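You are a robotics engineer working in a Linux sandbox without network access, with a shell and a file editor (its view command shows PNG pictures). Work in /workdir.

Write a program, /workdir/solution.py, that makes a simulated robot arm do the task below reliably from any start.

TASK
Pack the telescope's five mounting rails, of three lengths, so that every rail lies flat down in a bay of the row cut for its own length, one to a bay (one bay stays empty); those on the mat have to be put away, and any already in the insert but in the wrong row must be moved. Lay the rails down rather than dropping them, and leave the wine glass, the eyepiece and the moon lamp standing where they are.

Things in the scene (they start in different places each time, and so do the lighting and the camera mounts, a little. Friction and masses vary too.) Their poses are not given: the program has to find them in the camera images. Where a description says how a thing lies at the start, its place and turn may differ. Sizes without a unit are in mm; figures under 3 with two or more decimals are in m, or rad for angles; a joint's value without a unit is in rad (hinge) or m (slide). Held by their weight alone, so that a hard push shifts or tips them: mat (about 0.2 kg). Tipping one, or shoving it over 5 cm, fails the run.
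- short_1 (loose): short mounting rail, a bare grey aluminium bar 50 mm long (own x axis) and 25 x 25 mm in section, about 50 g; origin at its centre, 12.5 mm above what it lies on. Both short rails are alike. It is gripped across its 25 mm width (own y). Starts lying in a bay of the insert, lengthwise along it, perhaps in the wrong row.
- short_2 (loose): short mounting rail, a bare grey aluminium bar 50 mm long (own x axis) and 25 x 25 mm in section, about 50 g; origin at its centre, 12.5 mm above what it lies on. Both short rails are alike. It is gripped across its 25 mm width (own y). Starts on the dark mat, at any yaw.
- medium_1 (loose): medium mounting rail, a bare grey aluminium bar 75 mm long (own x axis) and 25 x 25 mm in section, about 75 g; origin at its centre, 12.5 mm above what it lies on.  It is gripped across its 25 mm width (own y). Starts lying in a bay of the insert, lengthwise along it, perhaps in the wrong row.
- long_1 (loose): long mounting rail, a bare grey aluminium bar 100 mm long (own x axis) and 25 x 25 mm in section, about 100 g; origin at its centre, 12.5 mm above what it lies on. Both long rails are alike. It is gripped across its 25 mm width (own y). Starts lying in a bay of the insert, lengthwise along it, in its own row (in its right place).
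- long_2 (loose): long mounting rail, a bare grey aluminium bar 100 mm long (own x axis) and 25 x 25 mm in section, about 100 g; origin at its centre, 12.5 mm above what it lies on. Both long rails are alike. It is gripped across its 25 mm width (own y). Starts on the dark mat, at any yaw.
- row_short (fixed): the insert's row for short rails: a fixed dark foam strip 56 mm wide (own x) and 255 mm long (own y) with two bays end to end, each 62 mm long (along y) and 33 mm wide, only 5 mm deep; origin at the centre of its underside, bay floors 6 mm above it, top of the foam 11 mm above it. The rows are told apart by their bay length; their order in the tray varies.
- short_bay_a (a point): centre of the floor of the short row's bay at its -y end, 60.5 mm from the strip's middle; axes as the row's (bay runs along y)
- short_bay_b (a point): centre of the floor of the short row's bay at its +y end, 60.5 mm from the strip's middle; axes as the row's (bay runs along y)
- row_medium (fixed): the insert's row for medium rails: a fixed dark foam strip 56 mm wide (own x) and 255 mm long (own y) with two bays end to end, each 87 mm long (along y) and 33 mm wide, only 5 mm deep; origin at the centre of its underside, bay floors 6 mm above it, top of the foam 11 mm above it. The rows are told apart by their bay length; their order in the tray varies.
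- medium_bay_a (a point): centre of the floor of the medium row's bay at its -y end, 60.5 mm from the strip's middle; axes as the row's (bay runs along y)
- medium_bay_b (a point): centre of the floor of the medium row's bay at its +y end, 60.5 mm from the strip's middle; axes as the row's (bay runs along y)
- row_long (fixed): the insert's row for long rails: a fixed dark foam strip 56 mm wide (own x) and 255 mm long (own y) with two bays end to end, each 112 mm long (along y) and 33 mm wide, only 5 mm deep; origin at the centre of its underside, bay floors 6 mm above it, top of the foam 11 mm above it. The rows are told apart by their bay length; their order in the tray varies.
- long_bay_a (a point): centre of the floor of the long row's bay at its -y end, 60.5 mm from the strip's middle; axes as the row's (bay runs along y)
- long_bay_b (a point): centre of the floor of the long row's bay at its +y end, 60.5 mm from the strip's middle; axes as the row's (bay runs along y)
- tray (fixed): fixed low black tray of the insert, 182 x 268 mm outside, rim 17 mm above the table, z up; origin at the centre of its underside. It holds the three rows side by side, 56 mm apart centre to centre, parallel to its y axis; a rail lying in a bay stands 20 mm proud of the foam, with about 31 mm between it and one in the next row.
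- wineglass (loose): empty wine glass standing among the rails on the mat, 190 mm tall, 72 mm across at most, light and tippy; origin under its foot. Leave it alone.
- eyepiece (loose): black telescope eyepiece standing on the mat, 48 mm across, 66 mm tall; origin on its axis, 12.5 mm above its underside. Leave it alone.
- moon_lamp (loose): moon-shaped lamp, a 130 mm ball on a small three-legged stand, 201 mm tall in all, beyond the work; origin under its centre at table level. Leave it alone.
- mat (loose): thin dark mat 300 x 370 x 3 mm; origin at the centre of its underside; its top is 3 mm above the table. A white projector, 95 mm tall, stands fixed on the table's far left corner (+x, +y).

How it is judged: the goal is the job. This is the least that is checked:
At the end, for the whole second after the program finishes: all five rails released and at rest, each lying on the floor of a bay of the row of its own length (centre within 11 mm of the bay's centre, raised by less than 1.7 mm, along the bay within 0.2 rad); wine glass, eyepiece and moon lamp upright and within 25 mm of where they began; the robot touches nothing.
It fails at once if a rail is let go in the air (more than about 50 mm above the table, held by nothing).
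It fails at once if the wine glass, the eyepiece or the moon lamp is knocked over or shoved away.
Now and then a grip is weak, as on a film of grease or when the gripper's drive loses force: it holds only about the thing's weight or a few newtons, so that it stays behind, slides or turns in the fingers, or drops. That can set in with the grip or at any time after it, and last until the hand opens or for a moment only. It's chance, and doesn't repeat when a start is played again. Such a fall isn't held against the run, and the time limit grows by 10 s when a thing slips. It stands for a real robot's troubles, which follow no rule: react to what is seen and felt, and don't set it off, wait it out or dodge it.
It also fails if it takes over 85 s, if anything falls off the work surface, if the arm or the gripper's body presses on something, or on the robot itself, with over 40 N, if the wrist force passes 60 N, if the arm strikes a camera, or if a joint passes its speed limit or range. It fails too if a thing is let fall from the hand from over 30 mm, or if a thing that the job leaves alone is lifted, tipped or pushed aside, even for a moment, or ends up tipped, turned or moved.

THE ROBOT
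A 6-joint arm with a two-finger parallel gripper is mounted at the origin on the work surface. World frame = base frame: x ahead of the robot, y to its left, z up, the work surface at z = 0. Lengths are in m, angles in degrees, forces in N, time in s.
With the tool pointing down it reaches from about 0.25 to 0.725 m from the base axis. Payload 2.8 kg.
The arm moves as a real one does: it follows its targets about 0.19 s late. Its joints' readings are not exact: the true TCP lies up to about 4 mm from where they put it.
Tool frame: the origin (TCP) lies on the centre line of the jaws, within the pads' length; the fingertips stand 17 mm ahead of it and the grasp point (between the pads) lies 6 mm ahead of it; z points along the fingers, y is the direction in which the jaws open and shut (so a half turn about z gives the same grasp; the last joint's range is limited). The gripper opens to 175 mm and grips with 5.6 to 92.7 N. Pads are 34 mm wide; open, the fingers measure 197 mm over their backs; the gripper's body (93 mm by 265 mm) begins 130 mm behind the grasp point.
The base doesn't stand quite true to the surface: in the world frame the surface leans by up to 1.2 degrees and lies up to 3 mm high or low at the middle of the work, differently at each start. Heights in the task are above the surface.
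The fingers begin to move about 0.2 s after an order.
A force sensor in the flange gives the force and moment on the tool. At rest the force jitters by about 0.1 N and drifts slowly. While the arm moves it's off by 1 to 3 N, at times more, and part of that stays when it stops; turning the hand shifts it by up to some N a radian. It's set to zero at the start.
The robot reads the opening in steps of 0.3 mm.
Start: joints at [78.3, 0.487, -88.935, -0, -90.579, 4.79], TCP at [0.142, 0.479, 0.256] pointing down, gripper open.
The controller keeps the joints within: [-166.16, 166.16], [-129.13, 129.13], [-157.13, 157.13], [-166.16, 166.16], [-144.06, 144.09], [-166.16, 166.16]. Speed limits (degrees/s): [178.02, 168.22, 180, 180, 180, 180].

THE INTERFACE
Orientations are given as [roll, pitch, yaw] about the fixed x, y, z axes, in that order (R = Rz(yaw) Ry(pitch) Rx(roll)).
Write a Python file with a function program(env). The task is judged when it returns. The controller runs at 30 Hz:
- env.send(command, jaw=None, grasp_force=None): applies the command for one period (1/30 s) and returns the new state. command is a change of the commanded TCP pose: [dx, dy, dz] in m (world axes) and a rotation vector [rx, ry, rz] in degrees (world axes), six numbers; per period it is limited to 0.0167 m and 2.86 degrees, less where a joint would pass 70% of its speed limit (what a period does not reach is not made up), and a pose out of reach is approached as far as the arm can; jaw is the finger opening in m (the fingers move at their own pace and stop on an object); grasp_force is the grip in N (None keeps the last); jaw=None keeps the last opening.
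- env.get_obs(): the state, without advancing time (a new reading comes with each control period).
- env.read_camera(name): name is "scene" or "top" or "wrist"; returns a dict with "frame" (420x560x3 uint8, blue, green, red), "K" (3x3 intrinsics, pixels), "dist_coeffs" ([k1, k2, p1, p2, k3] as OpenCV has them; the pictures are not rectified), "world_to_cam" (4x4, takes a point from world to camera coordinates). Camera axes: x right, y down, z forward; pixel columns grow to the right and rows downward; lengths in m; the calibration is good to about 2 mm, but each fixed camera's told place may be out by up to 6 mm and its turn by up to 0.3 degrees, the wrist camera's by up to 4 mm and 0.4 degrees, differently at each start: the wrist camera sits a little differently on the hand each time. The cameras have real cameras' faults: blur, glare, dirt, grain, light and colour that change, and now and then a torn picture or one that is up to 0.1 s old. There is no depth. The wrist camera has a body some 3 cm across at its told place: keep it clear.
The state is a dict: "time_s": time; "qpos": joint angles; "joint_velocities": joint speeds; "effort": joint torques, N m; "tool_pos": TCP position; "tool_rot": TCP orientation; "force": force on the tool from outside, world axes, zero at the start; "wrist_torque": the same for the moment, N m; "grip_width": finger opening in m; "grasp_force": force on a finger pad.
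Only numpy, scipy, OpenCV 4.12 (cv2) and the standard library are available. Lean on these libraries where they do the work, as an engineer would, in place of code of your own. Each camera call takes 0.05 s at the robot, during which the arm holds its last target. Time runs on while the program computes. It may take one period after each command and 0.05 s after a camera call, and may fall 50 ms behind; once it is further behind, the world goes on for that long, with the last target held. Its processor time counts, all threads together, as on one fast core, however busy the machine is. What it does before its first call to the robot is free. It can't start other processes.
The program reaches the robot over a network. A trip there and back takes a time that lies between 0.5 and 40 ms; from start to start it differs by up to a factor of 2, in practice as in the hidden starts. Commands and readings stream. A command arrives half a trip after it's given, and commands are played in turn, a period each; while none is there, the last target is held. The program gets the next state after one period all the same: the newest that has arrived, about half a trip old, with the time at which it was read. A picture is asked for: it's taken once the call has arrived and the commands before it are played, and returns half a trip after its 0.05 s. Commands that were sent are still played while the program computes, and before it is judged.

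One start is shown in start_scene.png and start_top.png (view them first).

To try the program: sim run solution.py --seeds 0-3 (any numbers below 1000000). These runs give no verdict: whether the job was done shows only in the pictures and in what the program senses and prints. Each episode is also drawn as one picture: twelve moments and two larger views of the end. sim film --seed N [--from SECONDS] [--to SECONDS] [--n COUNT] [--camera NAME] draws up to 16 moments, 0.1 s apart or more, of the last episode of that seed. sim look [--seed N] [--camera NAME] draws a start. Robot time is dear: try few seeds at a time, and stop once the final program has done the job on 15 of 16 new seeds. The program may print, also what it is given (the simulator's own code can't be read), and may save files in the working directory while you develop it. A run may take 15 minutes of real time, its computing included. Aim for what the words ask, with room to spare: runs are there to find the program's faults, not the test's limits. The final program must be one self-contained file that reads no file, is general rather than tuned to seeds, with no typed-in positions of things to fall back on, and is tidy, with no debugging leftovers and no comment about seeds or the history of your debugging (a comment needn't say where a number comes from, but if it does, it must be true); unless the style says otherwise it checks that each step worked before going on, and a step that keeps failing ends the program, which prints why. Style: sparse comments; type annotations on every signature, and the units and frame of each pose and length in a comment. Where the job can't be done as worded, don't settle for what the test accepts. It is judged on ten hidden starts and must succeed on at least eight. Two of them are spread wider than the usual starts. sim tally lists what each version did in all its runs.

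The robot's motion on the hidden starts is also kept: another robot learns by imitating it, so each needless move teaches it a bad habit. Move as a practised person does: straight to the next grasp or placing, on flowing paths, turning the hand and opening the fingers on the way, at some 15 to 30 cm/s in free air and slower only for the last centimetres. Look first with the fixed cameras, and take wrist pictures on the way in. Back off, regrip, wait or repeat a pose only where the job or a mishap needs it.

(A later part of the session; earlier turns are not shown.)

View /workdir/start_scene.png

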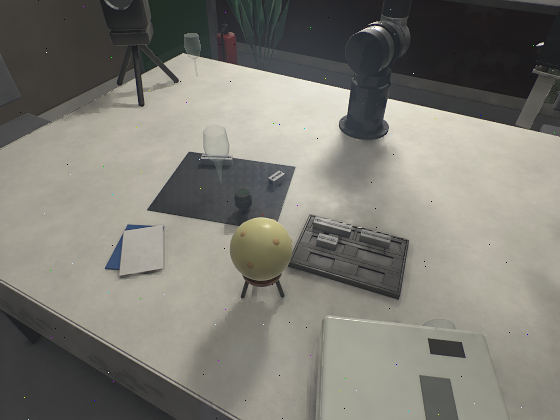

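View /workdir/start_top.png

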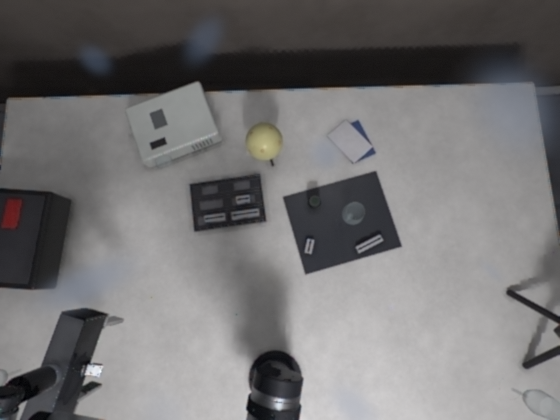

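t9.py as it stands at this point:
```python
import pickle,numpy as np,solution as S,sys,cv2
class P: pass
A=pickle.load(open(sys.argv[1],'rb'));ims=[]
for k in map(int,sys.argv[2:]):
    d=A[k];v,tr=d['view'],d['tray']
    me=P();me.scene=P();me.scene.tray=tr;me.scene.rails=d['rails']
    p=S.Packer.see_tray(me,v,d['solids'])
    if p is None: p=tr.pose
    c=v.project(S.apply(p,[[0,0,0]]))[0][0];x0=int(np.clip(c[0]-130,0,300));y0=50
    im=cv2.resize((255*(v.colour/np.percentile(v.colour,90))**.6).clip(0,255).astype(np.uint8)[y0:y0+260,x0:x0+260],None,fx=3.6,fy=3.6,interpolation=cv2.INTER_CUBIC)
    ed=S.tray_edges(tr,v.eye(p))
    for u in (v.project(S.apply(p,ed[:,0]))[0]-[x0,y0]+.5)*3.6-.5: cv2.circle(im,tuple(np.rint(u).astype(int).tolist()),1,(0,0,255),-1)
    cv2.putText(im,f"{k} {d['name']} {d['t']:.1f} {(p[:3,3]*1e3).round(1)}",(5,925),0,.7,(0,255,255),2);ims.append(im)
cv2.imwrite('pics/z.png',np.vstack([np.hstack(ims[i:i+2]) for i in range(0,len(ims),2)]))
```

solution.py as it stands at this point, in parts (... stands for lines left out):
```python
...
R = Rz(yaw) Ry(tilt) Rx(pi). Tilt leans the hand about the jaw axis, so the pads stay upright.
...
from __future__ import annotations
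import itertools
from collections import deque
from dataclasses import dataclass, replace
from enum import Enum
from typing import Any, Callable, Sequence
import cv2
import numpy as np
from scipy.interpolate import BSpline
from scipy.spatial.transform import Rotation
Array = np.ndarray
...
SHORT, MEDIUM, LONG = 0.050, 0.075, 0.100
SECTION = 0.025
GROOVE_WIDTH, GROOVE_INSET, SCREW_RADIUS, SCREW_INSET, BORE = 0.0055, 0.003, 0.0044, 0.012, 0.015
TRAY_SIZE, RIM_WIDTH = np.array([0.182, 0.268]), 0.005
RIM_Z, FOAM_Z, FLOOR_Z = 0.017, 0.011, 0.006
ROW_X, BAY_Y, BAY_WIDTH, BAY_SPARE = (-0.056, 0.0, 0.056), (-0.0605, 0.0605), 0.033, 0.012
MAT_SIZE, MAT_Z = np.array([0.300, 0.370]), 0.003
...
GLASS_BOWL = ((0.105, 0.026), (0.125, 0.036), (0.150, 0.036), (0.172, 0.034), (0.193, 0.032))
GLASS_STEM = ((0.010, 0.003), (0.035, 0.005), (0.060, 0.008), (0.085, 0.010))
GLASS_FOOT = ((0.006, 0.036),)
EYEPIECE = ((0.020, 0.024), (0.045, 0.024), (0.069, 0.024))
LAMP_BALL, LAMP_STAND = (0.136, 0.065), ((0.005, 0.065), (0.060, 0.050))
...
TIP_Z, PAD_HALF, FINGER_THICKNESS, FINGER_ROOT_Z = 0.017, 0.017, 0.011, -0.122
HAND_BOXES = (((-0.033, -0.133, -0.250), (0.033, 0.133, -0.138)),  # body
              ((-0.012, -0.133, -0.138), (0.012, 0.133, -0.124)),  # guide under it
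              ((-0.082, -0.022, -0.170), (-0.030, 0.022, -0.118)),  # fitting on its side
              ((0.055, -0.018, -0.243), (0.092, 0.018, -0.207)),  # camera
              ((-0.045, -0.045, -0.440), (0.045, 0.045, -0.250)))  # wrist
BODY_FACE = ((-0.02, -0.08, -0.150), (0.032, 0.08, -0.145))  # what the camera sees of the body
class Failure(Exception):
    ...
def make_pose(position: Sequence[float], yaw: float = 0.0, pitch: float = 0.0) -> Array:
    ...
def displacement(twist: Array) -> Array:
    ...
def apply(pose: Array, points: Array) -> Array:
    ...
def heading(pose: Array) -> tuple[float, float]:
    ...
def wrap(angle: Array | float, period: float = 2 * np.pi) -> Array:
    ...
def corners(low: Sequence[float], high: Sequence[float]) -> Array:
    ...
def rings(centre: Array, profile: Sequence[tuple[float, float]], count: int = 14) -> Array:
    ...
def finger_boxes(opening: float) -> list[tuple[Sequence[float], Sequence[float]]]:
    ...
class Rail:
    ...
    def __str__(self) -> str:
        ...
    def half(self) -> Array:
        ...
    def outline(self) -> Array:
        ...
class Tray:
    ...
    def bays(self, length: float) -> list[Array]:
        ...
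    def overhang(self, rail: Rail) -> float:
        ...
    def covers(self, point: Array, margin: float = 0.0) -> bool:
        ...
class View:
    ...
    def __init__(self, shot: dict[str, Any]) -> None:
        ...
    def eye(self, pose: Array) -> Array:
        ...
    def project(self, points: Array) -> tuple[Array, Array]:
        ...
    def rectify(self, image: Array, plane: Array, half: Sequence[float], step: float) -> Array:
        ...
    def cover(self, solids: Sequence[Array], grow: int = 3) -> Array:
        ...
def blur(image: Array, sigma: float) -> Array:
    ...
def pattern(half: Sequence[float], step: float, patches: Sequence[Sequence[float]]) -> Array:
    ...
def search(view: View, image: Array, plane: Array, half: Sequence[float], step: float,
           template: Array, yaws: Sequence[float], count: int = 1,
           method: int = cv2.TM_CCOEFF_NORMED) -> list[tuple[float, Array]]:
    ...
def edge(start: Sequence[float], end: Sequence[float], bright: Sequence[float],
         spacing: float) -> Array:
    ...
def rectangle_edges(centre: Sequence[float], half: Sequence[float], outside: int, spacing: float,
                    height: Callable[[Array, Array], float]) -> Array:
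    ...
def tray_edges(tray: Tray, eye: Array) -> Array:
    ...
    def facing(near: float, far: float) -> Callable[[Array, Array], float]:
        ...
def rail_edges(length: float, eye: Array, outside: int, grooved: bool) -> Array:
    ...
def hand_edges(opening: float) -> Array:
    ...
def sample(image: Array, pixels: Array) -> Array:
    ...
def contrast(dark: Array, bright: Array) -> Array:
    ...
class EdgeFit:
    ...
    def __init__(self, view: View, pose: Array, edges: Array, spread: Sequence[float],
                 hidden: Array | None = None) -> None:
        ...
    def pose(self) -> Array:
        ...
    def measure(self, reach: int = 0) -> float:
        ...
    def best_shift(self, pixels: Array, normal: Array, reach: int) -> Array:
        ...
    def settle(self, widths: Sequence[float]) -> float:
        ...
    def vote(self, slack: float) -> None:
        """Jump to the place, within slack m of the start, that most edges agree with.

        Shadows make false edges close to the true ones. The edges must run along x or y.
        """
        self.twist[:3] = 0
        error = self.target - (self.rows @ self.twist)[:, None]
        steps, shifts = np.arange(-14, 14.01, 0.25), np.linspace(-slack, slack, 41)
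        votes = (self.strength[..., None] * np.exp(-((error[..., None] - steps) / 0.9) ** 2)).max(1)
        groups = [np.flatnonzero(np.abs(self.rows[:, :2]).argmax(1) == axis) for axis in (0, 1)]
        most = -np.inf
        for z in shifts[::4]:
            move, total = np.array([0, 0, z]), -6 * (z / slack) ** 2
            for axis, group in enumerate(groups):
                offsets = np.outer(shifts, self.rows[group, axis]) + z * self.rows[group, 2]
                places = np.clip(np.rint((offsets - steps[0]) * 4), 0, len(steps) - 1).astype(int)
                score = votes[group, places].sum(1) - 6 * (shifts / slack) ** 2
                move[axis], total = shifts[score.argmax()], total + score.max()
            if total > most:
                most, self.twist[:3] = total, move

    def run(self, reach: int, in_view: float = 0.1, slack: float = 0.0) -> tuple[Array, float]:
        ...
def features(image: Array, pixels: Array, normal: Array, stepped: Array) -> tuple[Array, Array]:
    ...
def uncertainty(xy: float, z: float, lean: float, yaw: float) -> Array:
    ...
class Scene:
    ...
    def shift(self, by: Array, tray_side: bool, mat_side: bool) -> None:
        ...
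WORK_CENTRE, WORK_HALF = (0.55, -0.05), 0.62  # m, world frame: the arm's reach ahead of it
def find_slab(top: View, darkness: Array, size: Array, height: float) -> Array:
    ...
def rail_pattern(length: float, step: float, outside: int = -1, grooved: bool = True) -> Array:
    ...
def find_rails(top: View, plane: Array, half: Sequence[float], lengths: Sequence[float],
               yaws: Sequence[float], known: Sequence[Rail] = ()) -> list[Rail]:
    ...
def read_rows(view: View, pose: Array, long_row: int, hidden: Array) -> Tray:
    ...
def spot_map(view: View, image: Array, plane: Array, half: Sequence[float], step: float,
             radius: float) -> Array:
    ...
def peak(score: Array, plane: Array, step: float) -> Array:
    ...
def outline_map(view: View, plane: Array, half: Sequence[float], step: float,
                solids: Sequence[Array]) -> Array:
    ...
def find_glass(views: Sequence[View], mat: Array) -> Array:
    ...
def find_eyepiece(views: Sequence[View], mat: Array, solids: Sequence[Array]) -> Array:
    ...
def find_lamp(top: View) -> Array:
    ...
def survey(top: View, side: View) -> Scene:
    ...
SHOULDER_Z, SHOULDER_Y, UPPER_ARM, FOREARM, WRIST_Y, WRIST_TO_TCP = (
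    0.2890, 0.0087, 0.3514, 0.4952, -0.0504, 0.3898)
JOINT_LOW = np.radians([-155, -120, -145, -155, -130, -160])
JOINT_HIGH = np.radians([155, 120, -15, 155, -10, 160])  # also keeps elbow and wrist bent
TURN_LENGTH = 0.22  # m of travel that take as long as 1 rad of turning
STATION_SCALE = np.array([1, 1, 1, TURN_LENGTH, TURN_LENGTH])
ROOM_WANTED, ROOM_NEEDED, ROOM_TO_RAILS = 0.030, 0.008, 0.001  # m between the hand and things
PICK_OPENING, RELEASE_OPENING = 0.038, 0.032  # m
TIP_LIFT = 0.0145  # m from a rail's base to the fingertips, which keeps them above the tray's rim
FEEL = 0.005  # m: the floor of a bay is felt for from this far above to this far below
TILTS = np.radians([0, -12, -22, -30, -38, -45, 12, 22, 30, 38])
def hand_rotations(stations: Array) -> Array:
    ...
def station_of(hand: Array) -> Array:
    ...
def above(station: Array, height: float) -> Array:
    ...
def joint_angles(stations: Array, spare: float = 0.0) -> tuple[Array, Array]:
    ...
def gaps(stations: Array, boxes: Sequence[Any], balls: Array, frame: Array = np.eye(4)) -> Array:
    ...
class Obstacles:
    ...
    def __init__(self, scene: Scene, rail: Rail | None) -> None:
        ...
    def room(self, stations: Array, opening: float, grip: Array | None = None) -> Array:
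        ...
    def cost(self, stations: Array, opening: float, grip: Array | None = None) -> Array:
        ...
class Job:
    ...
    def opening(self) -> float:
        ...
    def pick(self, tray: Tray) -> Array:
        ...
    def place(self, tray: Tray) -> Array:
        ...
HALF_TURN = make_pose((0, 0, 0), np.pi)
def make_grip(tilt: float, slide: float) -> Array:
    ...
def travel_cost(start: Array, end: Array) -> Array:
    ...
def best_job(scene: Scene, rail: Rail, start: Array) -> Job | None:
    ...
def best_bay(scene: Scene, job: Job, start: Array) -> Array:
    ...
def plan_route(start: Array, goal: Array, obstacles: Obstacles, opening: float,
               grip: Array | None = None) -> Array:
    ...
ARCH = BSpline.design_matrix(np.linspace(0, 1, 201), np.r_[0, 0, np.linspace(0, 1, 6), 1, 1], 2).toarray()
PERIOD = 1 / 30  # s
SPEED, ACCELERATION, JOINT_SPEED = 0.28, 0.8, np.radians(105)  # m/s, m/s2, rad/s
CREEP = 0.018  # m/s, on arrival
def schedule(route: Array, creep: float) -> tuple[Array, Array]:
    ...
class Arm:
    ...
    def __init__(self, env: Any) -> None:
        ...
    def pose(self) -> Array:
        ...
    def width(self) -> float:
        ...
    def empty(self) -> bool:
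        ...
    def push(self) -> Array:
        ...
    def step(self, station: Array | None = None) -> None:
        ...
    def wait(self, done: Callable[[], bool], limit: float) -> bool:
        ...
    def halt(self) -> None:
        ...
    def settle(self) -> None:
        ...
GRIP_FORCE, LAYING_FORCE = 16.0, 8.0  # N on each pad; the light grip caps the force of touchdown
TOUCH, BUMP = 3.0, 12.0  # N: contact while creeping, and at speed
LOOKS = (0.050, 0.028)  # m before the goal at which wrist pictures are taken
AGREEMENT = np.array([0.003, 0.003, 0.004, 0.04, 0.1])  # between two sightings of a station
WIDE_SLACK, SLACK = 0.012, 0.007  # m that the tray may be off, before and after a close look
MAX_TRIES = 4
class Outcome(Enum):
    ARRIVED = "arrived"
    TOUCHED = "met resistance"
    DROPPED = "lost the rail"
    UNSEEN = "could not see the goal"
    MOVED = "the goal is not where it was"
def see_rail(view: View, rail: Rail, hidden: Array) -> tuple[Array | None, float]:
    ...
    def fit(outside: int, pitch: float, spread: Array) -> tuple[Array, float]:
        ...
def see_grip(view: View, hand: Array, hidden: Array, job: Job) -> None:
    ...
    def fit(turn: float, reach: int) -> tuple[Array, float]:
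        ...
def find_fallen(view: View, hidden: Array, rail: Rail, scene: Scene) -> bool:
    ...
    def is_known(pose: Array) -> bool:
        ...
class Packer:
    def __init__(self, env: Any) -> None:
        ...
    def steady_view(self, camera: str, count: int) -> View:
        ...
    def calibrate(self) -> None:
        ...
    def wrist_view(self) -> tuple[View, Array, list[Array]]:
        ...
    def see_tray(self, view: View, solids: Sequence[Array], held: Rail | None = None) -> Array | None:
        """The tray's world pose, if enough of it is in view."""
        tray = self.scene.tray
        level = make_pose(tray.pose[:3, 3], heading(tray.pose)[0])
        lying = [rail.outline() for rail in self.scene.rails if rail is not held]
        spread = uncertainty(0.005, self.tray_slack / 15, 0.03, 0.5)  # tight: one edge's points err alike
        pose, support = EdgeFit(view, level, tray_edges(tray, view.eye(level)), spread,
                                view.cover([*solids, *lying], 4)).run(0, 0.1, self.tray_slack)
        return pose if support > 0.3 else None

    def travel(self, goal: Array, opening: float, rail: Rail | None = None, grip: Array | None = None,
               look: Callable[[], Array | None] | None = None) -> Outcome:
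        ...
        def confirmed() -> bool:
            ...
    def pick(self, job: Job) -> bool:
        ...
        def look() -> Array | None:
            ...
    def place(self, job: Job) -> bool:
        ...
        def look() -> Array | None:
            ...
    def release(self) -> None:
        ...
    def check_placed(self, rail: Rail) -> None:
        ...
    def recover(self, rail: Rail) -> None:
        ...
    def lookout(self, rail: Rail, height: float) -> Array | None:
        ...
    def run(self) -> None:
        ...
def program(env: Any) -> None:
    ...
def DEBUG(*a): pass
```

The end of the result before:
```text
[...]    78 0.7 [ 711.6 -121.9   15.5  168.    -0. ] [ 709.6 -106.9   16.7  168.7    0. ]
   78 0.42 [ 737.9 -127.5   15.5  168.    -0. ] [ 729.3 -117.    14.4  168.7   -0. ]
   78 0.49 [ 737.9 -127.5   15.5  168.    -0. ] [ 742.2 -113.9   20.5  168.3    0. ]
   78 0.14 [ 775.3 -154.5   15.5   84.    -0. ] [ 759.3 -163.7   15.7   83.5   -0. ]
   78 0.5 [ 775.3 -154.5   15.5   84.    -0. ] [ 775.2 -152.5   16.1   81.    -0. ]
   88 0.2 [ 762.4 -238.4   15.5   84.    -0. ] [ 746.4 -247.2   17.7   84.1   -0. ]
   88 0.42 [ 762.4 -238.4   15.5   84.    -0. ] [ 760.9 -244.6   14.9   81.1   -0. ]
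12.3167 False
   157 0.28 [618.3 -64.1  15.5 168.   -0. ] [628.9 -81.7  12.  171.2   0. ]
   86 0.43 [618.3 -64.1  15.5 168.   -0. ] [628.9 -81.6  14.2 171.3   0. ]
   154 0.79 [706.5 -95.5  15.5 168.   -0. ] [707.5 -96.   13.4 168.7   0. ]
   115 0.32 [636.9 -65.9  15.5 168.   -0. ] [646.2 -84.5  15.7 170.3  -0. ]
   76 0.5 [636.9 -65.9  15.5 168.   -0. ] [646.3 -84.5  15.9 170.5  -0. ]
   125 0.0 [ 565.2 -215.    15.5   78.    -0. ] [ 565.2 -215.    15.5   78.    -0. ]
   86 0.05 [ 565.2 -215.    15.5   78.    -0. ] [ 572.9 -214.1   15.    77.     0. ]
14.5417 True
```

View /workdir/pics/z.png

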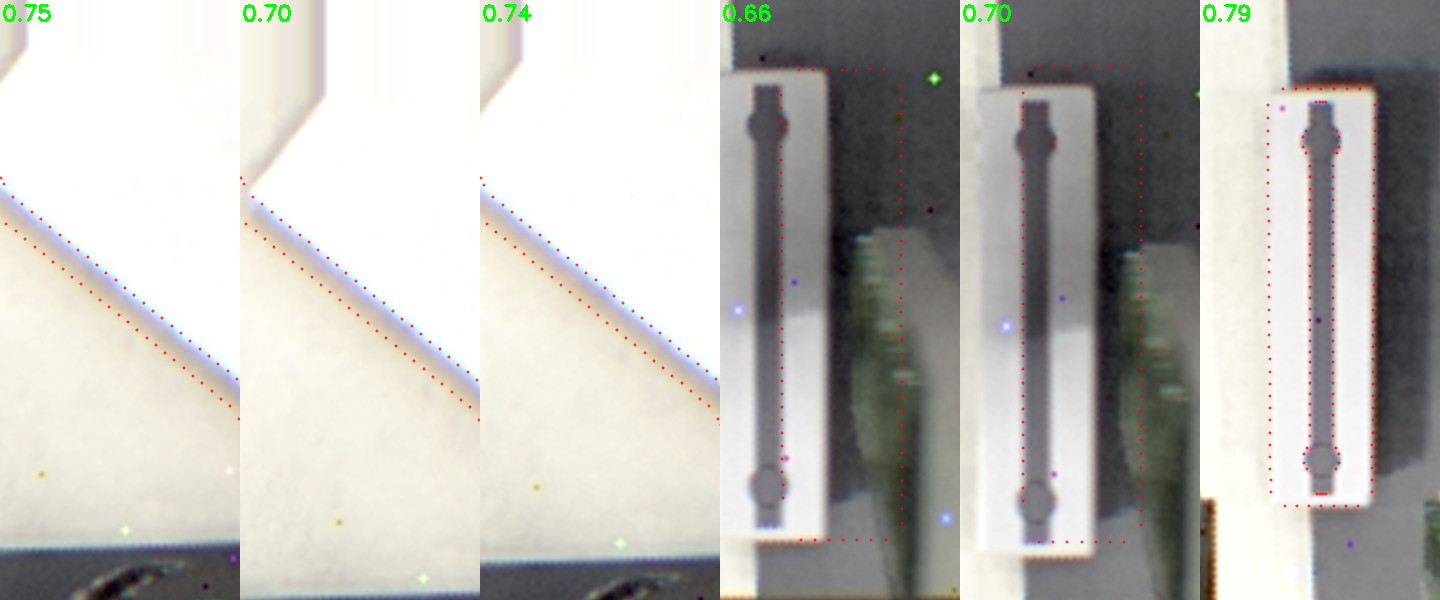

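```bash
cd /workdir && sed -i 's/me.scene.rails=d\[.rails.\]$/me.scene.rails=d["rails"];me.tray_slack=.007/' t9.py && python3 - <<'E'
import pickle,numpy as np
for k,d in enumerate(pickle.load(open('/workdir/set1_b.pkl','rb'))): print(k,d['name'],round(d['t'],1),end=' | ')
E
python3 t9.py set1_b.pkl 29 31 16 18
```

View /workdir/pics/z.png

```text
0 ec920 5.4 | 1 ec920 5.7 | 2 ec920 7.9 | 3 ec920 19.0 | 4 ec920 19.3 | 5 ec920 21.2 | 6 ec920 26.5 | 7 ec920 26.8 | 8 ec920 28.6 | 9 b3ca9 5.2 | 10 b3ca9 5.5 | 11 b3ca9 7.8 | 12 b3ca9 13.8 | 13 b3ca9 14.1 | 14 b3ca9 16.0 | 15 b3ca9 24.5 | 16 b3ca9 24.8 | 17 b3ca9 24.8 | 18 b3ca9 24.8 | 19 b3ca9 24.8 | 20 b3ca9 26.9 | 21 7cc20 5.4 | 22 7cc20 5.7 | 23 7cc20 7.7 | 24 7cc20 11.1 | 25 7cc20 11.4 | 26 7cc20 13.5 | 27 7cc20 20.4 | 28 7cc20 20.7 | 29 7cc20 22.6 | 30 7cc20 22.6 | 31 7cc20 22.6 | 32 7cc20 31.6 | 33 7cc20 31.9 | 34 7cc20 33.7 |
```

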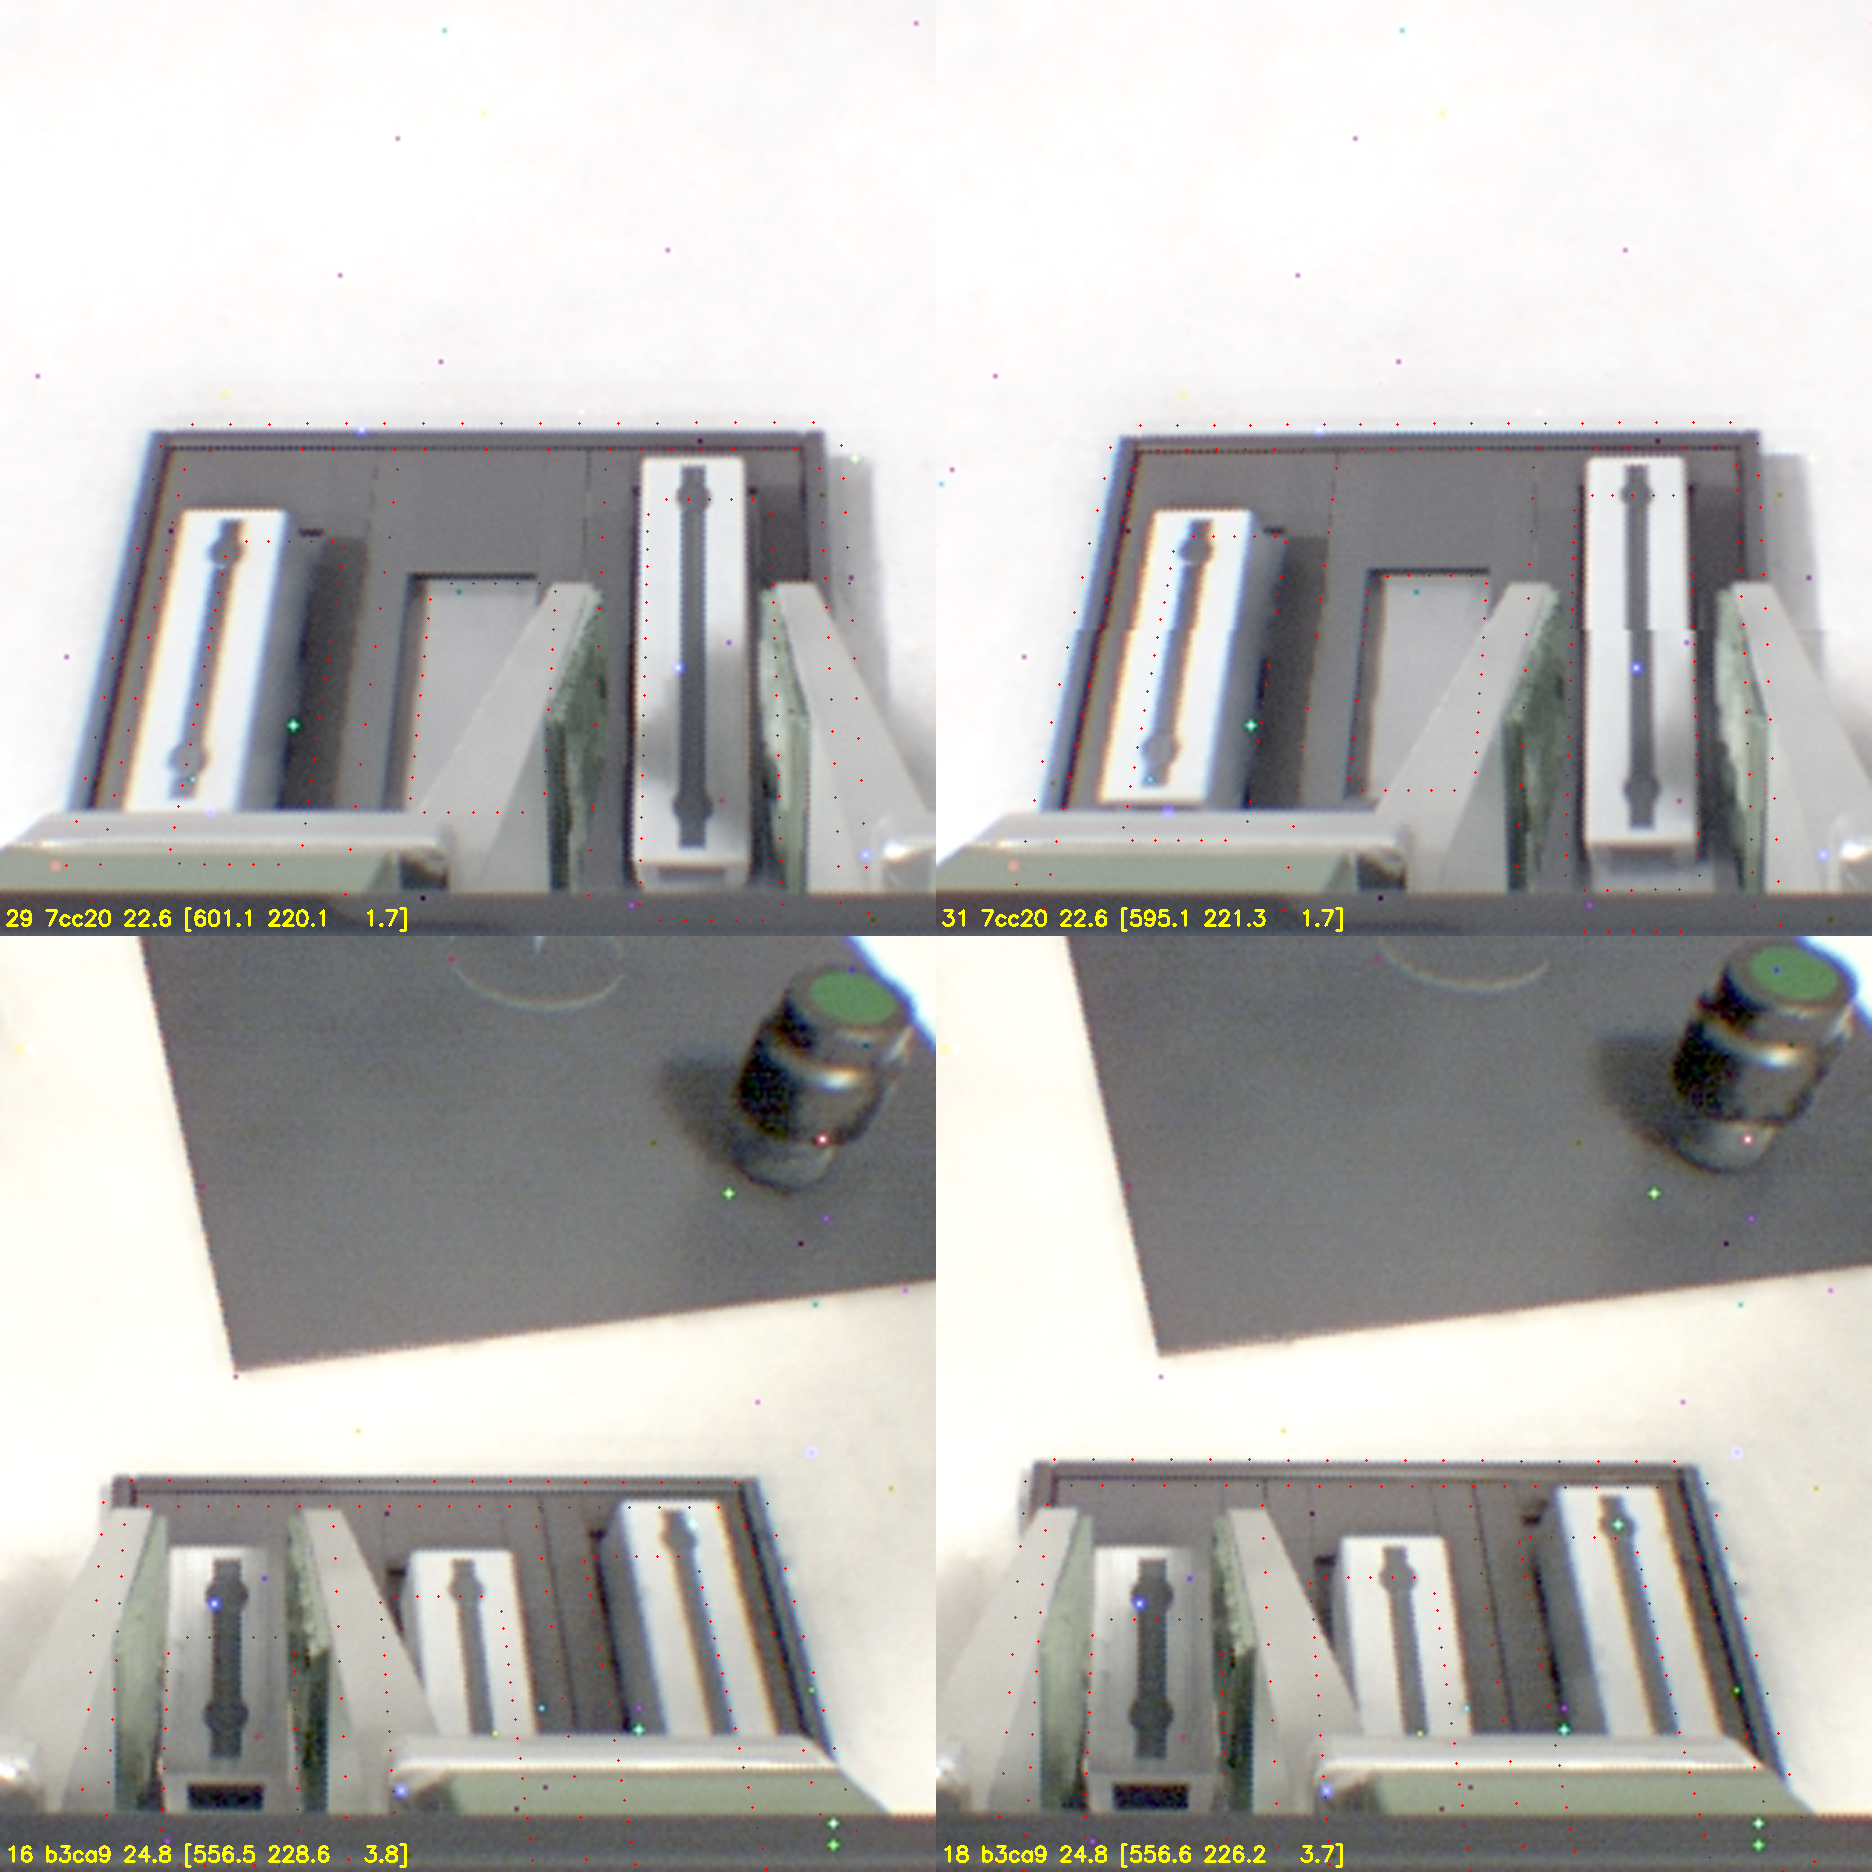

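```bash
cd /workdir && cat > t16.py <<'E'
import pickle,numpy as np,solution as S,sys,cv2,re,types
np.set_printoptions(precision=1,suppress=True,linewidth=200)
class P: pass
A=pickle.load(open('set1_a.pkl','rb'))+pickle.load(open('set1_b.pkl','rb'))
T={}
for n in set(d['name'] for d in A):
    f=np.array([np.r_[d['fit'][:3,3],S.heading(d['fit'])[0]] for d in A if d['name']==n and d['fit'] is not None]);T[n]=np.median(f,0)
T.update({'3a123':(.5787,.1302,.0055,T['3a123'][3]),'fbe5c':(.4612,.2825,.002,T['fbe5c'][3]),'ad5e8':(.5399,.111,.0027,T['ad5e8'][3])})
src=open('solution.py').read()
def variant(*reps):
    s=src
    for a,b in reps:
        assert a in s,a
        s=s.replace(a,b)
    m=types.ModuleType('m');sys.modules['m']=m;exec(s,m.__dict__);return m
def test(m,tag,slack=.007,sig=.0012):
    rng=np.random.default_rng(0);E=[];K=[];none=0
    for k,d in enumerate(A):
      for _ in range(4):
        t0=S.make_pose(T[d['name']][:3],T[d['name']][3]);tr=m.Tray(t0@S.make_pose(rng.normal(0,sig,3),rng.normal(0,.003)),d['tray'].rows)
        me=P();me.scene=P();me.scene.tray=tr;me.scene.rails=d['rails'];me.tray_slack=slack
        t=m.Packer.see_tray(me,d['view'],d['solids'])
        if t is None: none+=1;continue
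        E.append((np.linalg.inv(t0)@t)[:3,3]*1e3);K.append(k)
    E=np.array(E);bad=(abs(E[:,0])>3)|(abs(E[:,1])>4.5);print(tag,'none',none,'std',E.std(0),'max',abs(E).max(0),'bad',[K[i] for i in np.flatnonzero(bad)])
if __name__=='__main__':
  V=('.run(0, 0.1, self.tray_slack)','.run(0, 0.05, self.tray_slack)')
  test(variant(),'base')
  test(variant(V),'view')
  for w in (12,20,30): test(variant(V,('- 6 * (shifts / slack)',f'- {w} * (shifts / slack)')),w); test(variant(V,('- 6 * (shifts / slack)',f'- {w} * (shifts / slack)')),'wide',.012,.003)
  test(variant(V),'wide6',.012,.003)
E
export OMP_NUM_THREADS=1 OPENBLAS_NUM_THREADS=1; python3 t16.py
```

```text
base none 4 std [1.  1.1 1. ] max [5.  3.6 3.8] bad [16, 41, 41, 74, 74, 74, 75, 75, 76]
view none 0 std [1.  1.1 1. ] max [5.  3.6 3.8] bad [16, 41, 41, 74, 74, 74, 75, 75, 76]
12 none 0 std [0.9 1.1 1. ] max [5.  3.6 3.8] bad [41, 41, 74, 74, 75, 76]
wide none 1 std [1.3 1.5 2.1] max [ 8.6 10.  10.2] bad [16, 25, 29, 41, 41, 41, 41, 47, 53, 59, 61, 65, 72, 73, 73, 73, 74, 74, 75, 77]
20 none 0 std [0.7 1.  1. ] max [3.2 5.2 3.8] bad [41, 41, 75]
wide none 1 std [1.2 1.5 2.1] max [ 8.6 10.  10.2] bad [16, 25, 29, 41, 41, 41, 41, 47, 53, 59, 61, 65, 72, 73, 73, 74, 77]
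30 none 0 std [0.7 1.  1. ] max [3.2 5.2 3.8] bad [41, 41, 75]
wide none 1 std [1.4 1.5 2.1] max [12.4 10.  10.2] bad [14, 16, 25, 29, 41, 41, 41, 41, 47, 53, 59, 60, 61, 65, 72, 73, 73, 74, 76, 77]
wide6 none 1 std [1.3 1.5 2.1] max [ 8.6 10.  10.2] bad [16, 25, 29, 41, 41, 41, 41, 47, 53, 59, 61, 65, 72, 73, 73, 73, 74, 74, 75]
```

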